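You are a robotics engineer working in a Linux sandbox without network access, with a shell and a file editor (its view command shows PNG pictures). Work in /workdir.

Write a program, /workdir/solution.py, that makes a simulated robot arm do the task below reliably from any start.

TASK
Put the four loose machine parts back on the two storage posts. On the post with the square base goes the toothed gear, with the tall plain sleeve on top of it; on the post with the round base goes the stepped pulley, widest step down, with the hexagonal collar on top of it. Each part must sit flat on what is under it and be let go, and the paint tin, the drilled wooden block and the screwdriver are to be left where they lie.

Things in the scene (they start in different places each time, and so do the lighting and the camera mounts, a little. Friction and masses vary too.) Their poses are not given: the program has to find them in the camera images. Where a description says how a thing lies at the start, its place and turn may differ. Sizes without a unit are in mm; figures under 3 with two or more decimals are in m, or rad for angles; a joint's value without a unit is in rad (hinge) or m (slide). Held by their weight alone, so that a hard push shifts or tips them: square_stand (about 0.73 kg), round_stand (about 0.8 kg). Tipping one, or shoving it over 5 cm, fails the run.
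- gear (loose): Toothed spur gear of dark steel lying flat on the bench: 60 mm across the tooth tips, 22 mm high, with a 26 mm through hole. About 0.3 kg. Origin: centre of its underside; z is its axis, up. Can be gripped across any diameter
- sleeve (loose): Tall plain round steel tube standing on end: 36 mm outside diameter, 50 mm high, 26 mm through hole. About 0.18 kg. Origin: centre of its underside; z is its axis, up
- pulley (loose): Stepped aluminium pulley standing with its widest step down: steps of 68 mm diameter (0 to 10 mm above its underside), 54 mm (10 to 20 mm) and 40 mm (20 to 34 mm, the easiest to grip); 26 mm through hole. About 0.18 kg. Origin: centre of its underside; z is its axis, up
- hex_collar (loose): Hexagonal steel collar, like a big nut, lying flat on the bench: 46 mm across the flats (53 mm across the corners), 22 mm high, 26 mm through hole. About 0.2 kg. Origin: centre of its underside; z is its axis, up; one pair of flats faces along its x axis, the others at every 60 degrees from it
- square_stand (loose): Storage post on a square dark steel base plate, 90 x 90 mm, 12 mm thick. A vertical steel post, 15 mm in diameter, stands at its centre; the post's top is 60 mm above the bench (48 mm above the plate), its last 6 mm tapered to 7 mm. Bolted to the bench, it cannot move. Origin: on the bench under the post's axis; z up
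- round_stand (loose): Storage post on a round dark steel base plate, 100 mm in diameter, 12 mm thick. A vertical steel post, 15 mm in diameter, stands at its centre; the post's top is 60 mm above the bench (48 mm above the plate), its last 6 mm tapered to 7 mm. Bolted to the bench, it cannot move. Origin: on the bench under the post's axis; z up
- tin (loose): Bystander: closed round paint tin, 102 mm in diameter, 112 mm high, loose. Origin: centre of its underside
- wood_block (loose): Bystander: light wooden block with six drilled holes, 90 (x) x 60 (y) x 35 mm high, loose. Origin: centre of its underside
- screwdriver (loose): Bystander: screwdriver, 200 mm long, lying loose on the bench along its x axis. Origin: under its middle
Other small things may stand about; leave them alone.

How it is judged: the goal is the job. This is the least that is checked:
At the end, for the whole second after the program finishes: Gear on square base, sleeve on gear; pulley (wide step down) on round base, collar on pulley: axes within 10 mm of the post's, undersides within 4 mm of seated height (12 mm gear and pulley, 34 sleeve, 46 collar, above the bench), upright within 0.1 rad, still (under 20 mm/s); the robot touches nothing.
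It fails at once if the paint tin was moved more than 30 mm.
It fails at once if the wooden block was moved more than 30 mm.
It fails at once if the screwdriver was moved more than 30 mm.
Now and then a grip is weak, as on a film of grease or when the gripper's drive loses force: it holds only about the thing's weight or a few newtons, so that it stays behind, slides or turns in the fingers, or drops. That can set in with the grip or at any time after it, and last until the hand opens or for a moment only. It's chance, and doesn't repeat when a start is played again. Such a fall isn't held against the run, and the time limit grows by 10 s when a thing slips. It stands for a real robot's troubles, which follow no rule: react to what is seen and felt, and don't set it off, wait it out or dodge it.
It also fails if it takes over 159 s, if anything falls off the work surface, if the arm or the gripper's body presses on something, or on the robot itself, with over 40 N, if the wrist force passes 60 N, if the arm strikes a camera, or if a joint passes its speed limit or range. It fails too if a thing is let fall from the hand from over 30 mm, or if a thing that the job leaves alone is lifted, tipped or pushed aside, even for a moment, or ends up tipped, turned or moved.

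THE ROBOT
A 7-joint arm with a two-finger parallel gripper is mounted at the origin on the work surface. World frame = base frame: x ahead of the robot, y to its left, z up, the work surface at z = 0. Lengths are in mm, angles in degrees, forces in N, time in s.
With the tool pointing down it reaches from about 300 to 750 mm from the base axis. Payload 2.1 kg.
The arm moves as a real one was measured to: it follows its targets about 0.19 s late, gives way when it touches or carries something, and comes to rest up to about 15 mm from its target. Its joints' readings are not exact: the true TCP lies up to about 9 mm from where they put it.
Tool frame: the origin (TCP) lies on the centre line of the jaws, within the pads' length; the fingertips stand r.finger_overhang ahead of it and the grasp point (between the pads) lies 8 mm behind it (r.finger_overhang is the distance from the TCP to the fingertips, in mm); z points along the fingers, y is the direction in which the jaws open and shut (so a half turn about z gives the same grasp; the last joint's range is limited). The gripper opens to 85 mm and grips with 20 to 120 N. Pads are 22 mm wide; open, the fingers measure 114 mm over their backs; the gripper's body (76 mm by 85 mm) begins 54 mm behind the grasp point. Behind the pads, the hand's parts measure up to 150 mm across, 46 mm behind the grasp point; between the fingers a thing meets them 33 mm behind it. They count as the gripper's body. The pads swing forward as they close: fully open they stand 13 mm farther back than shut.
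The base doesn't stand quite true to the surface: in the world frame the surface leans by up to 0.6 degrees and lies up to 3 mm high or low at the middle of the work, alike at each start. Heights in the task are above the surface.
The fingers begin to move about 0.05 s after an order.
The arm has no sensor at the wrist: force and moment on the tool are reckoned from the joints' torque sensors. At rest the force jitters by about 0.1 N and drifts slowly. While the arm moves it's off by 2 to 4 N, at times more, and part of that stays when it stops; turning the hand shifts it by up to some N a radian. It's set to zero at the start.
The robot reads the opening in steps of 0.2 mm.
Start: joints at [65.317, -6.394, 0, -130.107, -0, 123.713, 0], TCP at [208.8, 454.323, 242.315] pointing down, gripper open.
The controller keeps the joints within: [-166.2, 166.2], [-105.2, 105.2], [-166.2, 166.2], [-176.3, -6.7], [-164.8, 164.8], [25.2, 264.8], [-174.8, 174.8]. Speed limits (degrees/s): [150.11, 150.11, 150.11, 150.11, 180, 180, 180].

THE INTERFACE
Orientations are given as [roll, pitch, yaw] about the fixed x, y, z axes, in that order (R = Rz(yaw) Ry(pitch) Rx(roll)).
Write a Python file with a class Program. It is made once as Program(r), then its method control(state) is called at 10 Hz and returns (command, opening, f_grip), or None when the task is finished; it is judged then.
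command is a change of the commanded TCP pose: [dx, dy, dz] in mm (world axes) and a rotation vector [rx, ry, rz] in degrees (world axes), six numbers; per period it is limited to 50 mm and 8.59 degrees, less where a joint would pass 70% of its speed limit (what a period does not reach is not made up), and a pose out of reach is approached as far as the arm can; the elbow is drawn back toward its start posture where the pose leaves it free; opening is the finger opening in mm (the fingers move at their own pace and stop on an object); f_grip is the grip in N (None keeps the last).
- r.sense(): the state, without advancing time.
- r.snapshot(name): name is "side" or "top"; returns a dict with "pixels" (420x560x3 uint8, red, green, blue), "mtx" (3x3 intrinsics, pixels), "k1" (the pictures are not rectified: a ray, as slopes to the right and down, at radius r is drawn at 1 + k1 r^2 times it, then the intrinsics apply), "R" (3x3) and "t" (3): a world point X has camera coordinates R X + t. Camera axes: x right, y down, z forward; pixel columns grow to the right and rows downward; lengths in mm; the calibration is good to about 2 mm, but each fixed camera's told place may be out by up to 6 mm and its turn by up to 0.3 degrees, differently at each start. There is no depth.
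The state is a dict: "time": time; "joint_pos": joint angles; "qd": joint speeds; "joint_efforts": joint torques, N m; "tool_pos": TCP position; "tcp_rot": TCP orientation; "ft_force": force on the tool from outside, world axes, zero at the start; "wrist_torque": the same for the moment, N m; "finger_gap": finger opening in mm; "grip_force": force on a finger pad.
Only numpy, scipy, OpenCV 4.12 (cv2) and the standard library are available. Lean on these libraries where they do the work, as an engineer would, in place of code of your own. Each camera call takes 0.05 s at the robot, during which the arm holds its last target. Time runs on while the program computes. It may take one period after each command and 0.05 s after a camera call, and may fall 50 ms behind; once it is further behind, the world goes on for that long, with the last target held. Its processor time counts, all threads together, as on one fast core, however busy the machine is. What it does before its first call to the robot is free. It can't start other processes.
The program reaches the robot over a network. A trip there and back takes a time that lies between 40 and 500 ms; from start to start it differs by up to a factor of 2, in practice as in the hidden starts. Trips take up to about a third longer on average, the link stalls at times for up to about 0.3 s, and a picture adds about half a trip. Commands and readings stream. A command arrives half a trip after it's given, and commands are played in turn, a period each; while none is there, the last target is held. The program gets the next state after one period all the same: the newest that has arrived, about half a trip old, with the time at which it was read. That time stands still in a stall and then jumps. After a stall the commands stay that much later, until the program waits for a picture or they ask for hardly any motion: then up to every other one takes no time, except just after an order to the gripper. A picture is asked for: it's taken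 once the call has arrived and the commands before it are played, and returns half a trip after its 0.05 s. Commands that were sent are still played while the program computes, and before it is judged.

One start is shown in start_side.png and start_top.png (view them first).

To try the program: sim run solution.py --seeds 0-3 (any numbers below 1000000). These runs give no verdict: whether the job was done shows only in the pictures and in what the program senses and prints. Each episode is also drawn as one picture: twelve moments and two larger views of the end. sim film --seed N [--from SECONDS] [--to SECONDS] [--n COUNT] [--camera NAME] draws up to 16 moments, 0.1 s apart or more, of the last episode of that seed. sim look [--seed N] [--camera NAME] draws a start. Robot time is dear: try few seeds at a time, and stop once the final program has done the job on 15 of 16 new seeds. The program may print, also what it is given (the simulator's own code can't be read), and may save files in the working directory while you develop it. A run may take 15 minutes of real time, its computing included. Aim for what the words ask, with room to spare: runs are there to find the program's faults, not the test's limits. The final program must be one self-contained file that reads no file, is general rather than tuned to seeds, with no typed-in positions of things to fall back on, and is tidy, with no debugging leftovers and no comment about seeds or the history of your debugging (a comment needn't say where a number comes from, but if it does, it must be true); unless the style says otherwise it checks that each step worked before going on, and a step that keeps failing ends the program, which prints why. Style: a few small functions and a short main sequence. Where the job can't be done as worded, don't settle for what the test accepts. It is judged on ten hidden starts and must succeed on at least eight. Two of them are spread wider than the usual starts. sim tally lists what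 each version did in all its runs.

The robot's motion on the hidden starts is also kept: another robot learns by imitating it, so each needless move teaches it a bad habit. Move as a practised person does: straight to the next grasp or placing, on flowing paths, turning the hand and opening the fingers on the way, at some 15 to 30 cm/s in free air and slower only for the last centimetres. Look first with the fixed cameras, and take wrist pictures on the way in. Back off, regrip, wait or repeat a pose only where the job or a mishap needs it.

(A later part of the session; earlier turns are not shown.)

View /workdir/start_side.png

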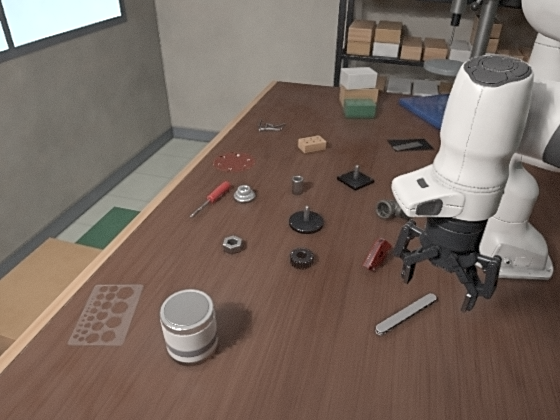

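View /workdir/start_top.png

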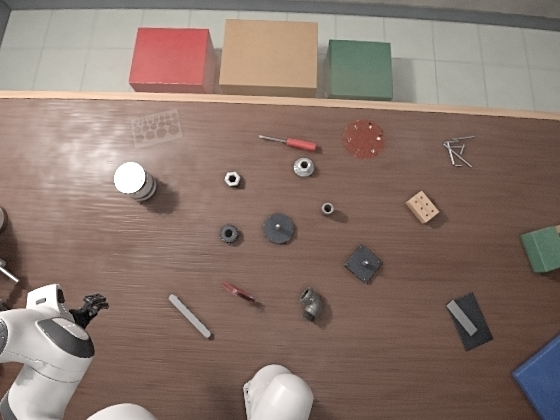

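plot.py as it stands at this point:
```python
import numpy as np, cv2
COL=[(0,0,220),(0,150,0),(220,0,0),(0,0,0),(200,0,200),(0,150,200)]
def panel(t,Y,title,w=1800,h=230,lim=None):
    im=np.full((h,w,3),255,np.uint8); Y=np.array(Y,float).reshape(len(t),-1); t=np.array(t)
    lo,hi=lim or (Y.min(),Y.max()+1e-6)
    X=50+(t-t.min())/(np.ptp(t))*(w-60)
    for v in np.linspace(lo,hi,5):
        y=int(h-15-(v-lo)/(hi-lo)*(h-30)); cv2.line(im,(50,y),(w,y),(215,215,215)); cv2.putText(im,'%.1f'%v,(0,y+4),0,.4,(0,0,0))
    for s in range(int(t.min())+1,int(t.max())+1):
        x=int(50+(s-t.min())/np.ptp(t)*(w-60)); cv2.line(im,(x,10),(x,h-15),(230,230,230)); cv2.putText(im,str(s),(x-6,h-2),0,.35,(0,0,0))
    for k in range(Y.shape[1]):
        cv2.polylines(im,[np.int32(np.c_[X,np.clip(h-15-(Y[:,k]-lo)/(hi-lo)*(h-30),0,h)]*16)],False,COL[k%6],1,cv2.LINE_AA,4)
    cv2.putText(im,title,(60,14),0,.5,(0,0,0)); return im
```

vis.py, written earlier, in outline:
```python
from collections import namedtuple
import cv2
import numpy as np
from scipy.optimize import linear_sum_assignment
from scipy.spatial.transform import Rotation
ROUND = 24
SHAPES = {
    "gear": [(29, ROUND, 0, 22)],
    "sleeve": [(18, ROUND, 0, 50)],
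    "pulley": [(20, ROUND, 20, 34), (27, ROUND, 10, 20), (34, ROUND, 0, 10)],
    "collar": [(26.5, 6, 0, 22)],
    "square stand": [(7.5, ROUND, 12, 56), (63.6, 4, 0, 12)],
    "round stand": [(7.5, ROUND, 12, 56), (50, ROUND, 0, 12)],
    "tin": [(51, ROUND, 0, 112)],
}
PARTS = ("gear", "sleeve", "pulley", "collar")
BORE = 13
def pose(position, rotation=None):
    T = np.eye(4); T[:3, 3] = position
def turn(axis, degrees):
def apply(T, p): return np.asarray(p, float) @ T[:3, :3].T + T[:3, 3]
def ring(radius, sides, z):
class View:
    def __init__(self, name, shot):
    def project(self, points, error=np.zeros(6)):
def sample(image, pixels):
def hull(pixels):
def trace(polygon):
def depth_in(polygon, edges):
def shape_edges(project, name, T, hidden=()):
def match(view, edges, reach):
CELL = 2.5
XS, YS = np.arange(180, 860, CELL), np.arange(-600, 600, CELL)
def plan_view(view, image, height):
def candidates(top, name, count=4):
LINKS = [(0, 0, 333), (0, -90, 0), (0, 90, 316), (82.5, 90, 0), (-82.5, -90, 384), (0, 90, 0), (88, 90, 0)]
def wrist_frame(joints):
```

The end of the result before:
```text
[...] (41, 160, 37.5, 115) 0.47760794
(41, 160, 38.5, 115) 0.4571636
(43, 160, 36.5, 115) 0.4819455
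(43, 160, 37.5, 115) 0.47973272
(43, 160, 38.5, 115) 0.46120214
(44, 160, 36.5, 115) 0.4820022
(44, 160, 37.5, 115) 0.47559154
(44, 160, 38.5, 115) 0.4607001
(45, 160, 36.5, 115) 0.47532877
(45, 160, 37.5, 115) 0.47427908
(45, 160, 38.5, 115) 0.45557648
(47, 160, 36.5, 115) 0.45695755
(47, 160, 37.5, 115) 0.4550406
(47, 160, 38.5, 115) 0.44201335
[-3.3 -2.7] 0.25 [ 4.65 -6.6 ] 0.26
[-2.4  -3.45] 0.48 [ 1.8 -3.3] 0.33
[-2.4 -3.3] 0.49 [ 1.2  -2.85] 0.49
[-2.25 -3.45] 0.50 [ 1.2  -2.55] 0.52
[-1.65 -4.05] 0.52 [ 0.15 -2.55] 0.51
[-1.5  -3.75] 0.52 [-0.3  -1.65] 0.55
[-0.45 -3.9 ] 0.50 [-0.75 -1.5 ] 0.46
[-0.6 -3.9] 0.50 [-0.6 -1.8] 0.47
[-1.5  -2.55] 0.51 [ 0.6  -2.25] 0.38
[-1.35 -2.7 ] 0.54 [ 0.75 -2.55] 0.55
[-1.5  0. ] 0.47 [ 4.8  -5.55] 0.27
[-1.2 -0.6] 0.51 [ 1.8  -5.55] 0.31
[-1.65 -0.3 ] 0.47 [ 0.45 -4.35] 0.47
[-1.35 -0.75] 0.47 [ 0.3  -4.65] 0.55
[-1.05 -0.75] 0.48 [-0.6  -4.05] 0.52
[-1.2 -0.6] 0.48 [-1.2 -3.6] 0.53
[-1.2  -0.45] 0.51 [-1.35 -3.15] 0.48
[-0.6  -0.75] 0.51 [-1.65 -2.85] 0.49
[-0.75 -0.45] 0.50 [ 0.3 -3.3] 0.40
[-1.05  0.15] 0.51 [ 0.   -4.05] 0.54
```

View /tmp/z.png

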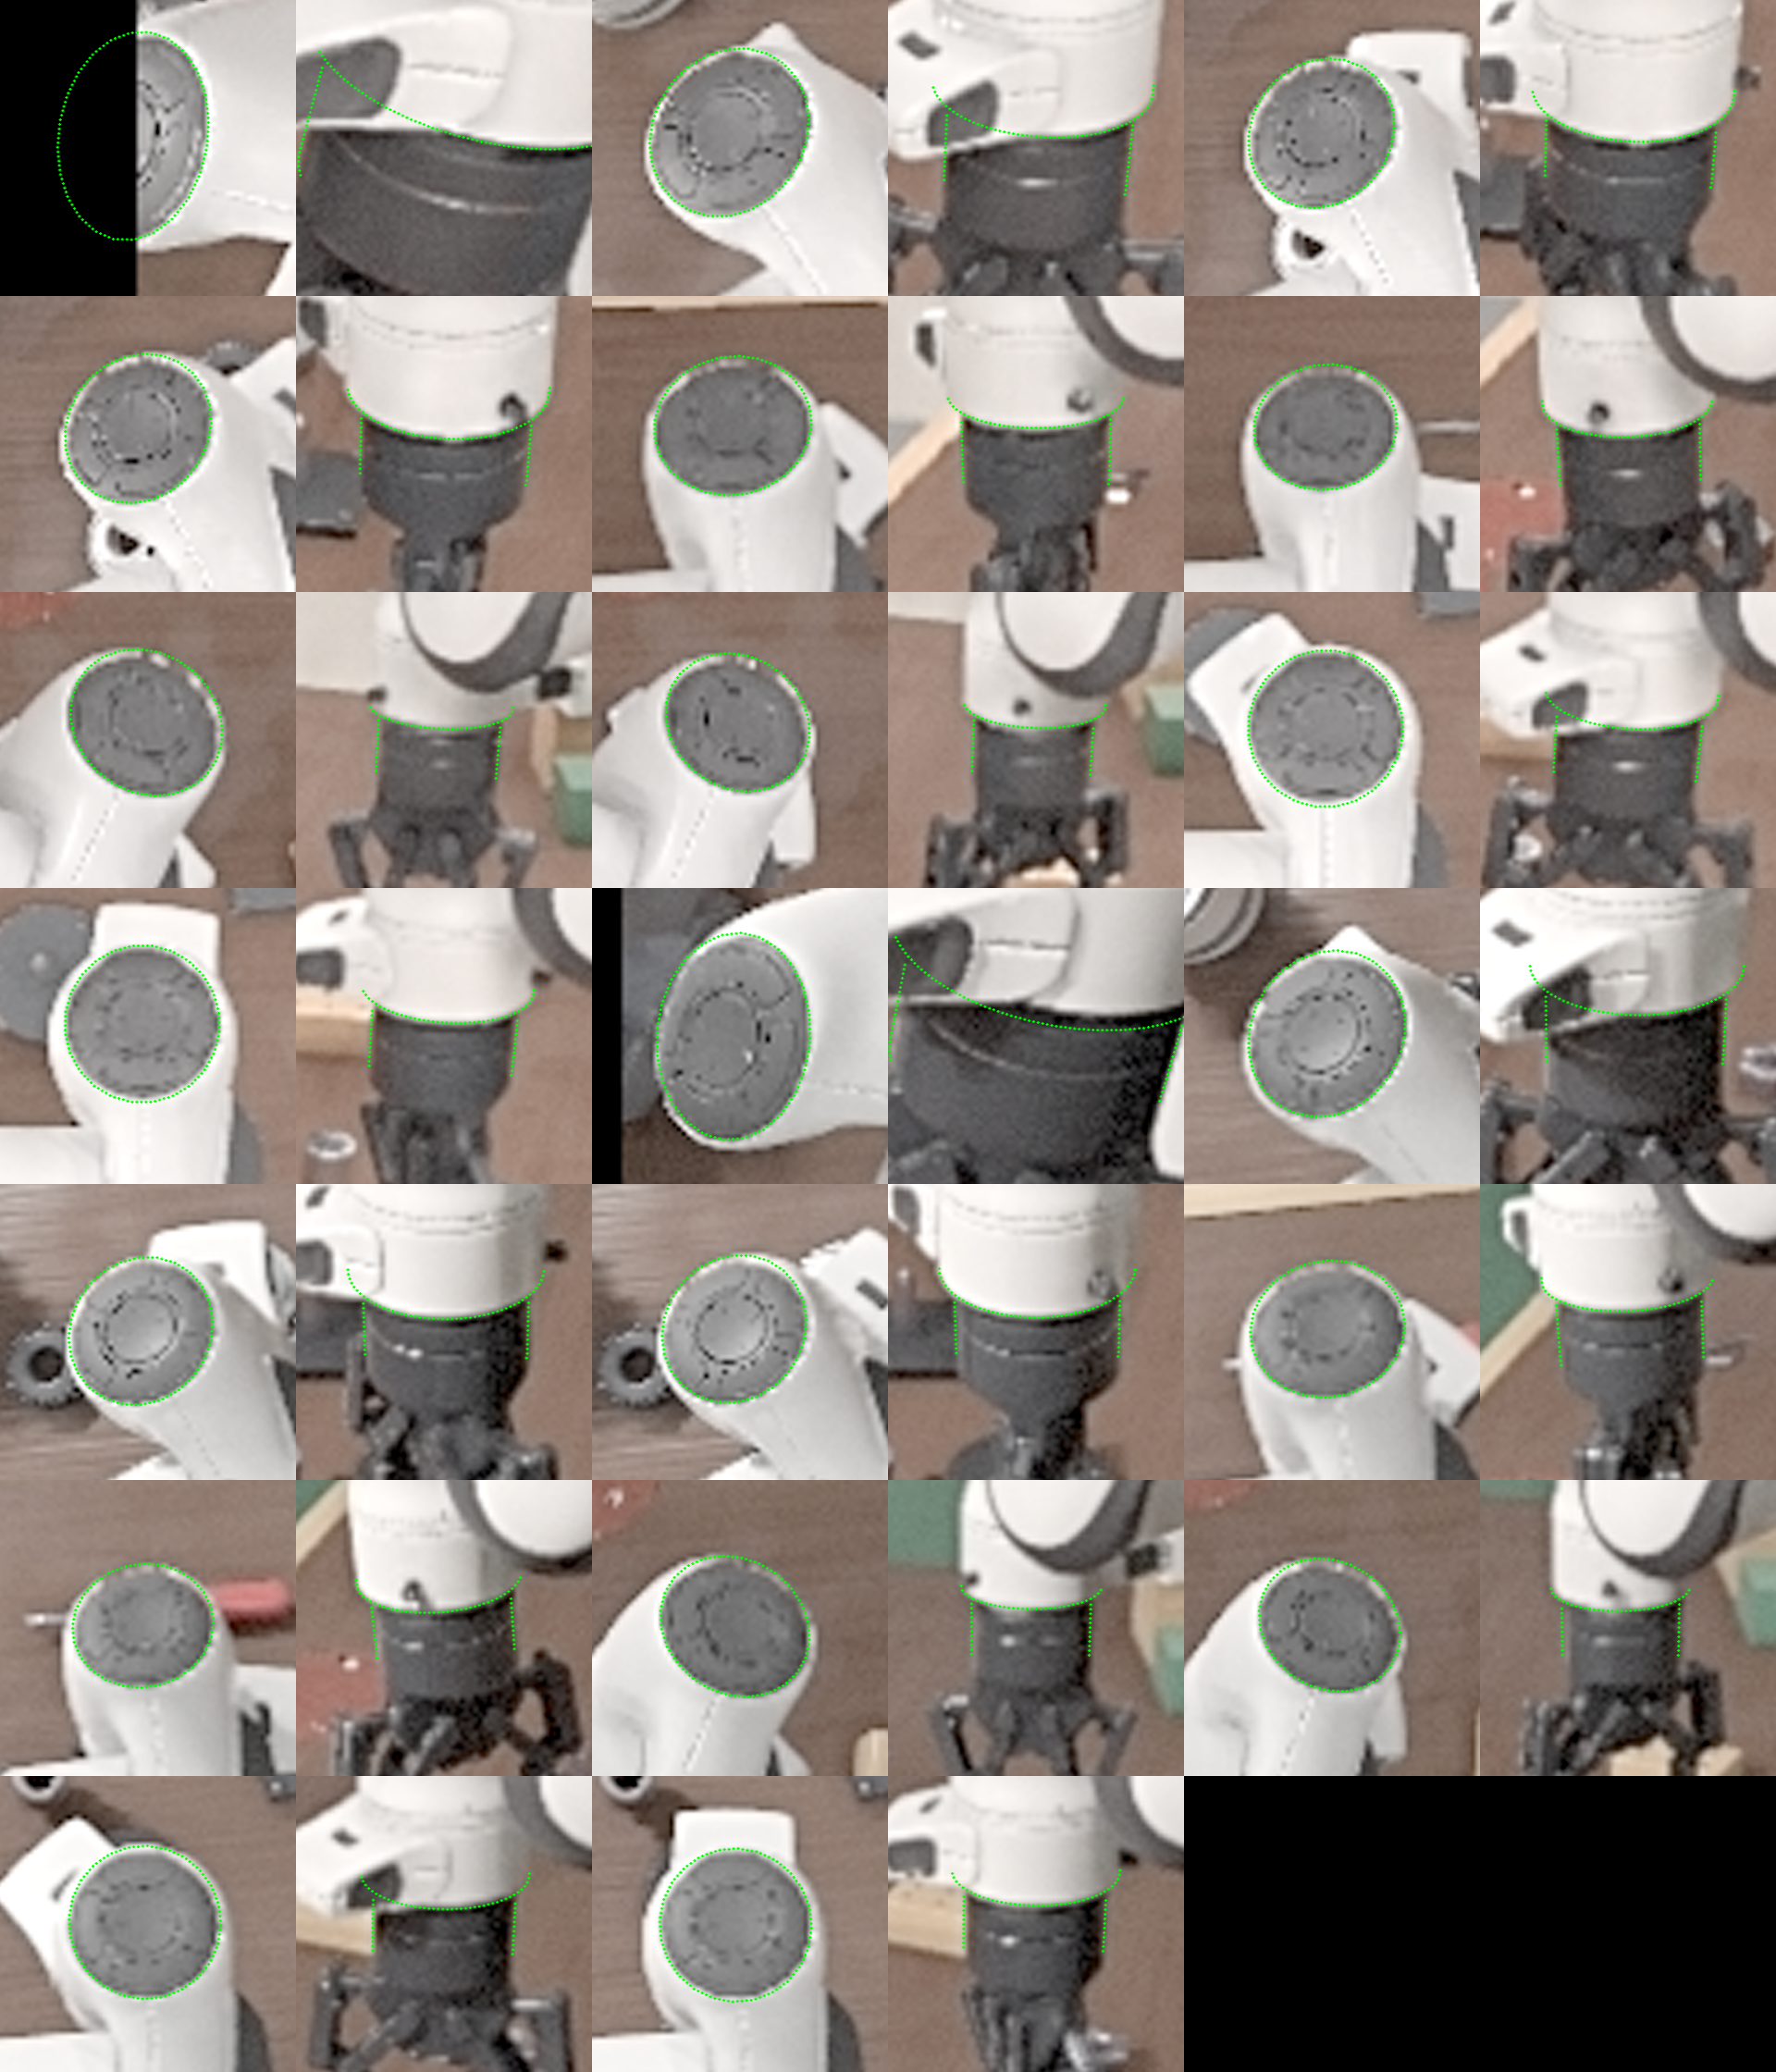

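```bash
cd /workdir; cp vis.py probe3.py; cat >> probe3.py <<'E'

import pickle, zlib
class Program:
    def __init__(s, r):
        s.r=r; s.g=s.main(); s.log=[]; s.pics=[]
    def control(s, st):
        s.st=st
        out=next(s.g,None)
        if out is None:
            k='%08x'%zlib.crc32(np.array(s.pics[0]['top']['t']).tobytes())
            pickle.dump((s.log,s.pics),open(f'/workdir/logs/p3_{k}.pkl','wb')); print(k)
        else: s.log.append((st,s.p.copy(),s.yaw,s.o))
        return out
    def snap(s,tag):
        d={n:s.r.snapshot(n) for n in ('top','side')}; d['st']=s.r.sense(); d['tag']=tag; s.pics.append(d)
    def go(s,p,yaw,T):
        p0,y0=s.p.copy(),s.yaw; n=int(T*10)
        for i in range(1,n+1):
            u=i/n; u=u**3*(10-15*u+6*u*u)
            q=p0+u*(np.array(p)-p0); y=y0+u*(yaw-y0)
            c=[*(q-s.p),0,0,y-s.yaw]; s.p,s.yaw=q,y
            yield c,s.o,40
    def hold(s,T):
        for i in range(int(T*10)): yield [0]*6,s.o,40
    def main(s):
        s.p=np.array([208.8,454.323,242.315]); s.yaw=65.317; s.o=0
        s.snap('start')
        top=View('top',s.pics[0]['top'])
        things=np.array([p[:2] for n in SHAPES for p,sc in candidates(top,n,3) if sc>.75])
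        spots=[]
        rng=np.random.default_rng(int(abs(s.pics[0]['top']['t'][0])*1000))
        for y in (170,0,-170):
            c=np.c_[rng.uniform(410,650,200),rng.uniform(y-60,y+60,200)]
            d=np.linalg.norm(c[:,None]-things,axis=2).min(1)
            spots.append(c[np.minimum(d,115).argmax()])
        for x,y in spots:
            yaw=rng.uniform(-10,70)
            yield from s.go((x,y,150),yaw,2)
            yield from s.go((x,y,32),yaw,1.1); yield from s.hold(.6)
            f0=s.st['ft_force'][2]
            while s.st['ft_force'][2]-f0<4 and s.p[2]>-20:
                s.p=s.p-[0,0,1.5]; yield [0,0,-1.5,0,0,0],s.o,40
            yield from s.hold(.6); s.snap('touch')
            yield from s.go((x,y,150),yaw,1.1)
E
sim run probe3.py --seeds 1-4,6,9 2>&1 | grep -v drawn
python3 - <<'E'
import pickle,cv2,numpy as np,glob
from plot import panel
np.set_printoptions(precision=2,suppress=True,linewidth=200)
P=[]
for f in sorted(glob.glob('logs/p3_*')):
    log,pics=pickle.load(open(f,'rb'))
    for p in pics[1:]:
        l=min(log,key=lambda l:abs(l[0]['time']-p['st']['time']+.9))
        print(f,p['st']['tool_pos'],p['st']['tool_pos']-l[1],p['st']['ft_force'])
    t=[l[0]['time'] for l in log]
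    if len(P)<6: P+=[panel(t,[[l[0]['tool_pos'][2],l[1][2]] for l in log],'z',lim=(-10,40)),panel(t,[l[0]['ft_force'] for l in log],'F',lim=(-6,18))]
cv2.imwrite('/tmp/z.png',np.vstack(P))
E
```

View /tmp/z.png

```text
seed 1: ran (25.22 s, 0.36 s of it while the program computed)
  peaks (forces smoothed over 0.04 s; joint_speed as a share of its limit): {'wrist_N': 12.9, 'joint_speed': 0.27}
  printed:
    651c67d1
seed 2: ran (26.87 s, 0.38 s of it while the program computed)
  peaks (forces smoothed over 0.04 s; joint_speed as a share of its limit): {'wrist_N': 12.95, 'joint_speed': 0.26}
  printed:
    0fd9ab56
seed 3: ran (25.95 s, 0.84 s of it while the program computed)
  peaks (forces smoothed over 0.04 s; joint_speed as a share of its limit): {'wrist_N': 11.28, 'joint_speed': 0.27}
  printed:
    390abf50
seed 4: ran (26.87 s, 0.6 s of it while the program computed)
  peaks (forces smoothed over 0.04 s; joint_speed as a share of its limit): {'wrist_N': 14.91, 'joint_speed': 0.28}
  printed:
    d3e0d82b
seed 6: ran (26.18 s, 0.58 s of it while the program computed)
  peaks (forces smoothed over 0.04 s; joint_speed as a share of its limit): {'wrist_N': 11.08, 'joint_speed': 0.39}
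  printed:
    74f436e2
seed 9: ran (26.17 s, 0.53 s of it while the program computed)
  peaks (forces smoothed over 0.04 s; joint_speed as a share of its limit): {'wrist_N': 11.35, 'joint_speed': 0.26}
  printed:
    6cab64cd
6 run
logs/p3_0fd9ab56.pkl [447.89 128.7   11.49] [-6.29 -1.11  7.99] [-5.98 -2.17 12.18]
logs/p3_0fd9ab56.pkl [604.64 -56.49  11.11] [-6.18  1.29  9.11] [-3.13 -0.01  7.82]
logs/p3_0fd9ab56.pkl [ 405.85 -189.8     9.64] [-5.69  2.99  9.14] [-6.02  0.78 11.58]
logs/p3_390abf50.pkl [491.65 175.03  11.91] [-5.98 -1.92  6.91] [-4.14 -2.39 10.71]
logs/p3_390abf50.pkl [550.42  58.85  11.57] [-6.24 -1.14  6.57] [-3.93 -1.96  5.57]
logs/p3_390abf50.pkl [ 406.62 -153.26    9.85] [-5.84  2.65  6.35] [-3.77  0.85  9.8 ]
logs/p3_651c67d1.pkl [421.38 163.52  11.6 ] [-6.22 -2.18  6.6 ] [-7.87 -1.54 12.36]
logs/p3_651c67d1.pkl [641.39  58.47  12.  ] [-6.19 -0.42  5.5 ] [-4.31  0.94  4.41]
logs/p3_651c67d1.pkl [ 429.34 -114.93   10.18] [-6.24  1.55  6.68] [-5.05  0.96  9.03]
logs/p3_6cab64cd.pkl [481.13 134.92  11.66] [-6.   -1.28  6.66] [-4.59 -2.41  9.71]
logs/p3_6cab64cd.pkl [569.68 -37.25  11.11] [-6.17  0.89  6.11] [-3.16 -1.82  5.95]
logs/p3_6cab64cd.pkl [ 407.67 -136.21    9.99] [-5.93  1.9   7.99] [-6.56 -0.1   8.01]
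logs/p3_74f436e2.pkl [503.97 224.79  12.2 ] [-5.63 -2.48  7.2 ] [-3.42 -3.41 10.41]
logs/p3_74f436e2.pkl [619.7  -11.18  11.42] [-6.26  0.76 10.92] [-1.39 -1.84  9.43]
logs/p3_74f436e2.pkl [ 642.48 -170.89   10.55] [-6.24  2.89  7.05] [-4.11  1.12  5.79]
logs/p3_d3e0d82b.pkl [410.4  130.95  11.34] [-6.24 -1.44  9.34] [-2.67 -0.99 14.1 ]
logs/p3_d3e0d82b.pkl [425.13 -46.28  10.49] [-6.35  0.89  8.49] [-3.75  0.84 11.54]
logs/p3_d3e0d82b.pkl [ 424.68 -170.56    9.85] [-6.29  1.7   7.85] [-3.66  4.05  9.37]
```

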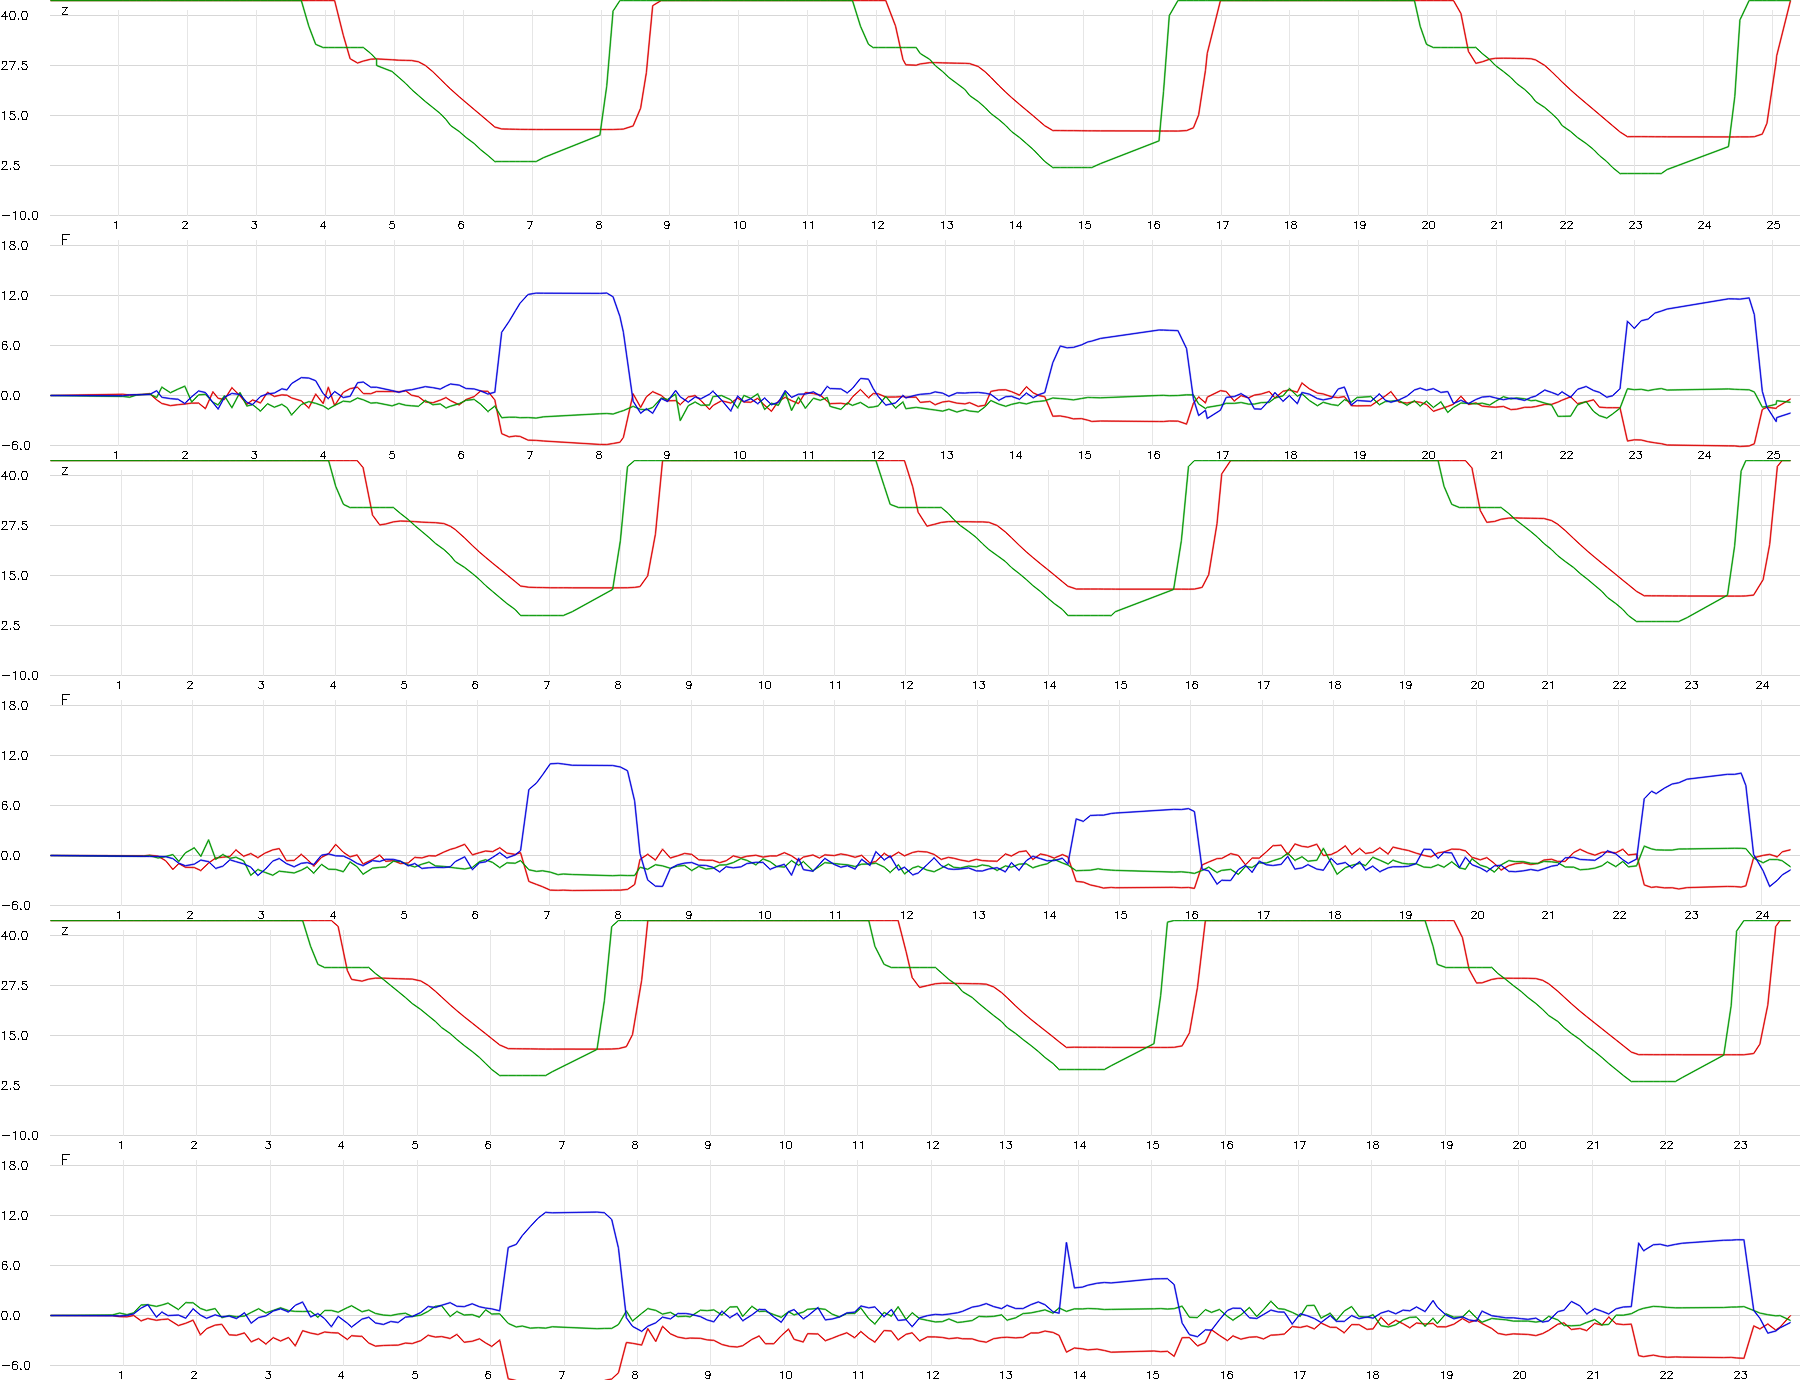

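```bash
cd /workdir; cat >> vis.py <<'E'

TCP = 269.4
CAP = np.array([2.0, 0, -72])
FLANGE = np.array([0, 0, 101.0])
def cap_edges(project, T):
    rim = ring(34, ROUND, 0); rim[:, 2] = 0.25 * rim[:, 0]
    return trace(project(apply(T, rim + CAP)))
def flange_edges(project, T, q7):
    def solid(radius, a, b, T=T):
        return hull(project(apply(T, np.r_[ring(radius, 48, a), ring(radius, 48, b)] + FLANGE)))
    white, black = solid(43.5, -25, 0), solid(37, 0, 52)
    handle = solid(36, -25, 0, T @ pose(turn("z", q7 + 45) @ [50, 0, 0]))
    upper = solid(40, -60, -25)
    w, b = trace(white), trace(black)
    edges = np.r_[w[depth_in(upper, w) < -4], b[(depth_in(white, b) < -1) & (abs(b[:, 3]) < 0.3)]]
    edges = edges[edges[:, 3] > -0.3]
    return edges[depth_in(handle, edges) < -1]
E
cat > meas.py <<'E'
from vis import *
import pickle,glob,util
def objects(top,side):
    res=[]
    for name in SHAPES:
        for p,sc in candidates(top,name):
            if sc<.7: continue
            sides=SHAPES[name][-1][1]
            b=max((match(top,shape_edges(top.project,name,pose(p,turn('z',y))),1.5)[::-1]+(y,) for y in (np.arange(0,360/sides,4) if sides<ROUND else [0])),key=lambda a:a[0])
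            T=pose(p,turn('z',b[2])); sh,ss=match(side,shape_edges(side.project,name,T),6)
            res.append((sc+b[0]+ss,name,p,b[1],sh))
    out={}
    for sc,name,p,a,b in sorted(res,key=lambda r:-r[0]):
        if name not in out and all(np.linalg.norm(p-o[0])>40 for o in out.values()):
            h=np.array([0,0,SHAPES[name][-1][3]*.7]); out[name]=(p,h[2],top.project(p+h)+a,side.project(p+h)+b)
    return out
S={};ims=[]
for f in sorted(glob.glob('logs/p[23]_*'))+[f'data/seed{i}.pkl' for i in (7,8,*range(10,24))]:
    pics=pickle.load(open(f,'rb')); pics=pics[1] if f[0]=='l' else [pics]
    top,side=View('top',pics[0]['top']),View('side',pics[0]['side'])
    M=[]
    for p in pics[1:]:
        q=p['st']['joint_pos'];T=wrist_frame(q);t,s=View('top',p['top']),View('side',p['side'])
        e=cap_edges(t.project,T);a,sa=match(t,e,6); e2=flange_edges(s.project,T,q[6]); b,sb=match(s,e2,6)
        ims.append(util.crop(s.shot,e2[:,:2].mean(0),32,3,e2[:,:2]+b))
        M.append((q,t.project(apply(T,CAP))+a,s.project(apply(T,FLANGE))+b,p.get('tag')=='touch'))
    for v in (top,side): v.shot={k:x for k,x in v.shot.items() if k!='pixels'}
    S[f]=(top.shot,side.shot,objects(top,side),M)
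pickle.dump(S,open('meas.pkl','wb')); cv2.imwrite('/tmp/z.png',util.grid(ims,9))
E
cat > ba.py <<'E'
from vis import *
import pickle,util,sys
from scipy.optimize import least_squares
from scipy.sparse import lil_matrix
S=pickle.load(open('meas.pkl','rb'))
class V(View):
    def __init__(s,shot): s.shot=shot
G=6+3+3+1+2*4; N=12+14+6
def res(g,x,k,js,show=False):
    top,side,obj,M=S[k]; top,side=V(top),V(side)
    ct,cs=x[:6]*([.001]*3+[1]*3),x[6:12]*([.001]*3+[1]*3)
    def pj(v,X,c,i):
        u=v.project(X,c)-np.array(v.shot['mtx'])[:2,2]; a=g[13+4*i:17+4*i]
        return u*(1+a[0]*.001+a[1]*.001*(u@u)/400**2)+a[2:]+np.array(v.shot['mtx'])[:2,2]
    bench=lambda p:g[6]+(g[7]*(p[0]-520)+g[8]*p[1])/1000
    r=[x[:12]/np.array(([2]*3+[2.5]*3)*2),x[26:]/js]; ro=[];rh=[];rt=[]
    for i,n in enumerate(SHAPES):
        p,h,a,b=obj[n]; p=p+[*x[12+2*i:14+2*i],0]; p[2]=bench(p)+h
        ro.append(np.r_[pj(top,p,ct,0)-a,pj(side,p,cs,1)-b])
    for q,a,b,t in M:
        T=wrist_frame(q[:6]+g[:6]+x[26:])
        rh.append(np.r_[pj(top,apply(T,CAP+g[9:12]),ct,0)-a,pj(side,apply(T,FLANGE+[0,0,g[12]]),cs,1)-b])
        if t: p=apply(T,[0,0,TCP+11]); rt.append(p[2]-bench(p))
    if show: return np.array(ro),np.reshape(rh,(-1,4)),np.array(rt)
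    return np.concatenate(r+[np.ravel(ro)/.25,np.ravel(rh)/.25,np.array(rt)/.3])
K=list(S)
def solve(js,intr):
    gp=np.array([.3]*6+[2,6,6]+[5,2,6,6]+[3*intr,5*intr,1*intr,1*intr]*2)
    f=lambda z:np.concatenate([z[:G]/gp]+[res(z[:G],z[G+N*i:G+N*i+N],k,js) for i,k in enumerate(K)])
    z=np.zeros(G+N*len(K)); sp=lil_matrix((len(f(z)),len(z))); sp[:,:G]=1; o=G
    for i,k in enumerate(K):
        n=len(res(z[:G],z[G:G+N],k,js)); sp[o:o+n,G+N*i:G+N*i+N]=1; o+=n
    from scipy.optimize._numdiff import approx_derivative
    for it in range(6):
        r=f(z); J=approx_derivative(f,z,method='2-point',abs_step=1e-4,sparsity=sp).toarray(); w=1/np.sqrt(np.maximum(1,abs(r)/2.5)) if it else np.ones(len(r))
        J=J*w[:,None]; C=np.linalg.inv(J.T@J); z=z-C@J.T@(r*w)
    print('js',js,'intr',intr,'cost',(f(z)**2).sum(),len(r)); g=z[:G];sd=np.sqrt(np.diag(C))[:G]
    np.set_printoptions(precision=3);print(' joints',g[:6],sd[:6],'\n bench',g[6:9],sd[6:9],'cap',g[9:12],sd[9:12],'fl',g[12],'\n intr',g[13:],sd[13:]);np.set_printoptions(precision=2)
    R=[res(g,z[G+N*i:G+N*i+N],k,js,True) for i,k in enumerate(K)]
    ro=np.array([r[0] for r in R]);rh=np.concatenate([r[1] for r in R]);rt=np.concatenate([r[2] for r in R])
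    print(' obj mean/sd\n',np.c_[ro.mean(0),ro.std(0),abs(ro).max(0)],'\n hand',rh.std(0),abs(rh).max(0),'touch',rt.std())
    X=z[G:].reshape(-1,N);print(' cam mean',X[:,:12].mean(0),'\n cam sd',X[:,:12].std(0),'\n per-start joints',X[:8,26:].std(0))
    for q,*_ in S[K[0]][3][::2]: print('  tcp err',apply(wrist_frame(q),[0,0,TCP]),apply(wrist_frame(q[:6]+g[:6]),[0,0,TCP])-apply(wrist_frame(q),[0,0,TCP]))
solve(.001,.001);solve(.001,1);solve(.15,.001)
E
export OMP_NUM_THREADS=1; python3 meas.py && python3 ba.py
```

View /tmp/z.png

```text
js 0.001 intr 0.001 cost 743.7556636247341 1287
 joints [ 0.187  0.026  0.207  0.002  0.172 -0.041] [0.121 0.061 0.129 0.082 0.266 0.257] 
 bench [-0.239  3.311  5.077] [0.467 0.833 0.412] cap [-2.001  0.873  0.137] [0.813 0.637 1.286] fl -2.9354499997557912 
 intr [ 0. -0. -0. -0. -0.  0. -0.  0.] [0.003 0.005 0.001 0.001 0.003 0.005 0.001 0.001]
 obj mean/sd
 [[-0.04  0.09  0.   -0.07  0.23  0.55  0.14  0.41  1.06  2.59  0.36  1.93]
 [ 0.05 -0.15  0.11  0.12  0.14  0.11  0.09  0.25  0.3   0.42  0.29  0.71]
 [-0.08  0.03 -0.   -0.14  0.08  0.13  0.11  0.13  0.25  0.4   0.36  0.4 ]
 [-0.03  0.    0.01 -0.08  0.13  0.15  0.12  0.19  0.31  0.31  0.24  0.56]
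 [ 0.15  0.04 -0.06  0.12  0.25  0.17  0.15  0.19  1.1   0.41  0.31  0.58]
 [ 0.13  0.04 -0.05  0.11  0.15  0.16  0.13  0.18  0.37  0.32  0.32  0.38]
 [-0.15  0.06 -0.02 -0.12  0.14  0.14  0.08  0.09  0.5   0.31  0.19  0.26]] 
 hand [0.13 0.12 0.22 0.19] [0.31 0.21 0.6  0.45] touch 0.047648209081199995
 cam mean [ 0.21 -0.41  1.14 -0.91 -0.24 -0.44 -0.53 -0.93 -0.56  0.03  0.07  0.83] 
 cam sd [1.47 1.18 1.83 1.44 2.11 1.21 1.7  1.46 1.51 1.63 1.87 1.53] 
 per-start joints [0. 0. 0. 0. 0. 0.]
  tcp err [414.49 225.77 168.53] [-1.94  3.   -0.24]
  tcp err [444.85 196.62  97.94] [-1.76  3.24 -0.29]
  tcp err [617.3   49.57  97.03] [-0.7   4.76 -0.41]
  tcp err [ 518.48 -217.05   98.27] [ 1.4   4.13 -0.32]
  tcp err [400.96  -1.04 105.15] [-0.29  2.89 -0.25]
js 0.001 intr 1 cost 695.4628319298074 1287
 joints [ 0.082  0.057  0.28  -0.039  0.176 -0.041] [0.123 0.068 0.131 0.084 0.267 0.265] 
 bench [-0.769  2.492  4.606] [0.598 0.932 0.473] cap [-1.981  1.151 -1.249] [0.843 0.648 1.417] fl -3.93667083852641 
 intr [-1.115 -6.479 -1.099 -0.599 -2.897  2.648 -0.962  0.331] [1.269 4.34  0.348 0.285 1.136 4.643 0.283 0.279]
 obj mean/sd
 [[-0.06  0.09 -0.   -0.08  0.23  0.54  0.15  0.42  1.1   2.54  0.39  1.99]
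 [ 0.05 -0.15  0.11  0.13  0.15  0.11  0.08  0.26  0.28  0.45  0.28  0.61]
 [-0.1   0.03  0.   -0.16  0.08  0.12  0.1   0.11  0.26  0.41  0.37  0.39]
 [-0.04  0.01  0.01 -0.08  0.12  0.15  0.12  0.17  0.29  0.35  0.28  0.55]
 [ 0.14  0.05 -0.06  0.12  0.22  0.16  0.14  0.17  0.99  0.39  0.27  0.58]
 [ 0.11  0.04 -0.05  0.1   0.12  0.15  0.13  0.16  0.3   0.29  0.28  0.34]
 [-0.1   0.04 -0.01 -0.08  0.14  0.13  0.08  0.09  0.45  0.3   0.19  0.23]] 
 hand [0.14 0.12 0.22 0.16] [0.33 0.23 0.62 0.48] touch 0.09197156149838673
 cam mean [-0.06  0.15  0.42  0.09  0.18  0.03 -0.05 -0.17 -0.23  0.2   0.19 -0.19] 
 cam sd [1.38 1.22 1.82 1.49 2.11 1.2  1.64 1.41 1.5  1.63 1.86 1.57] 
 per-start joints [0. 0. 0. 0. 0. 0.]
  tcp err [414.49 225.77 168.53] [-2.18  2.55 -0.77]
  tcp err [444.85 196.62  97.94] [-2.13  2.8  -0.82]
  tcp err [617.3   49.57  97.03] [-1.17  4.41 -1.07]
  tcp err [ 518.48 -217.05   98.27] [ 0.84  4.09 -0.9 ]
  tcp err [400.96  -1.04 105.15] [-0.81  2.64 -0.72]
js 0.15 intr 0.001 cost 733.6811408453474 1287
 joints [ 0.17   0.052  0.206  0.033  0.137 -0.062] [0.131 0.084 0.139 0.099 0.271 0.261] 
 bench [-0.268  3.34   5.056] [0.494 0.859 0.421] cap [-2.053  0.878  0.138] [0.826 0.646 1.302] fl -3.013900887213579 
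 intr [ 0. -0. -0. -0. -0.  0. -0.  0.] [0.003 0.005 0.001 0.001 0.003 0.005 0.001 0.001]
 obj mean/sd
 [[-0.04  0.09  0.   -0.07  0.23  0.55  0.14  0.41  1.06  2.58  0.37  1.93]
 [ 0.05 -0.15  0.11  0.12  0.14  0.11  0.09  0.26  0.31  0.42  0.29  0.71]
 [-0.08  0.03 -0.   -0.14  0.09  0.13  0.11  0.13  0.25  0.4   0.36  0.4 ]
 [-0.03  0.    0.01 -0.09  0.13  0.15  0.12  0.19  0.31  0.31  0.24  0.54]
 [ 0.15  0.04 -0.06  0.12  0.25  0.17  0.15  0.19  1.12  0.41  0.29  0.58]
 [ 0.13  0.04 -0.05  0.11  0.15  0.16  0.13  0.17  0.37  0.32  0.32  0.34]
 [-0.15  0.06 -0.02 -0.12  0.13  0.14  0.08  0.08  0.5   0.31  0.19  0.26]] 
 hand [0.13 0.11 0.2  0.19] [0.28 0.24 0.49 0.43] touch 0.03918613268278374
 cam mean [ 0.2  -0.41  1.15 -0.92 -0.21 -0.45 -0.54 -0.91 -0.56  0.06  0.06  0.84] 
 cam sd [1.41 1.17 1.72 1.45 2.   1.16 1.71 1.43 1.54 1.56 1.89 1.49] 
 per-start joints [0.03 0.05 0.04 0.06 0.03 0.06]
  tcp err [414.49 225.77 168.53] [-1.73  2.83 -0.25]
  tcp err [444.85 196.62  97.94] [-1.59  3.08 -0.33]
  tcp err [617.3   49.57  97.03] [-0.62  4.49 -0.5 ]
  tcp err [ 518.48 -217.05   98.27] [ 1.38  3.87 -0.39]
  tcp err [400.96  -1.04 105.15] [-0.19  2.73 -0.26]
```

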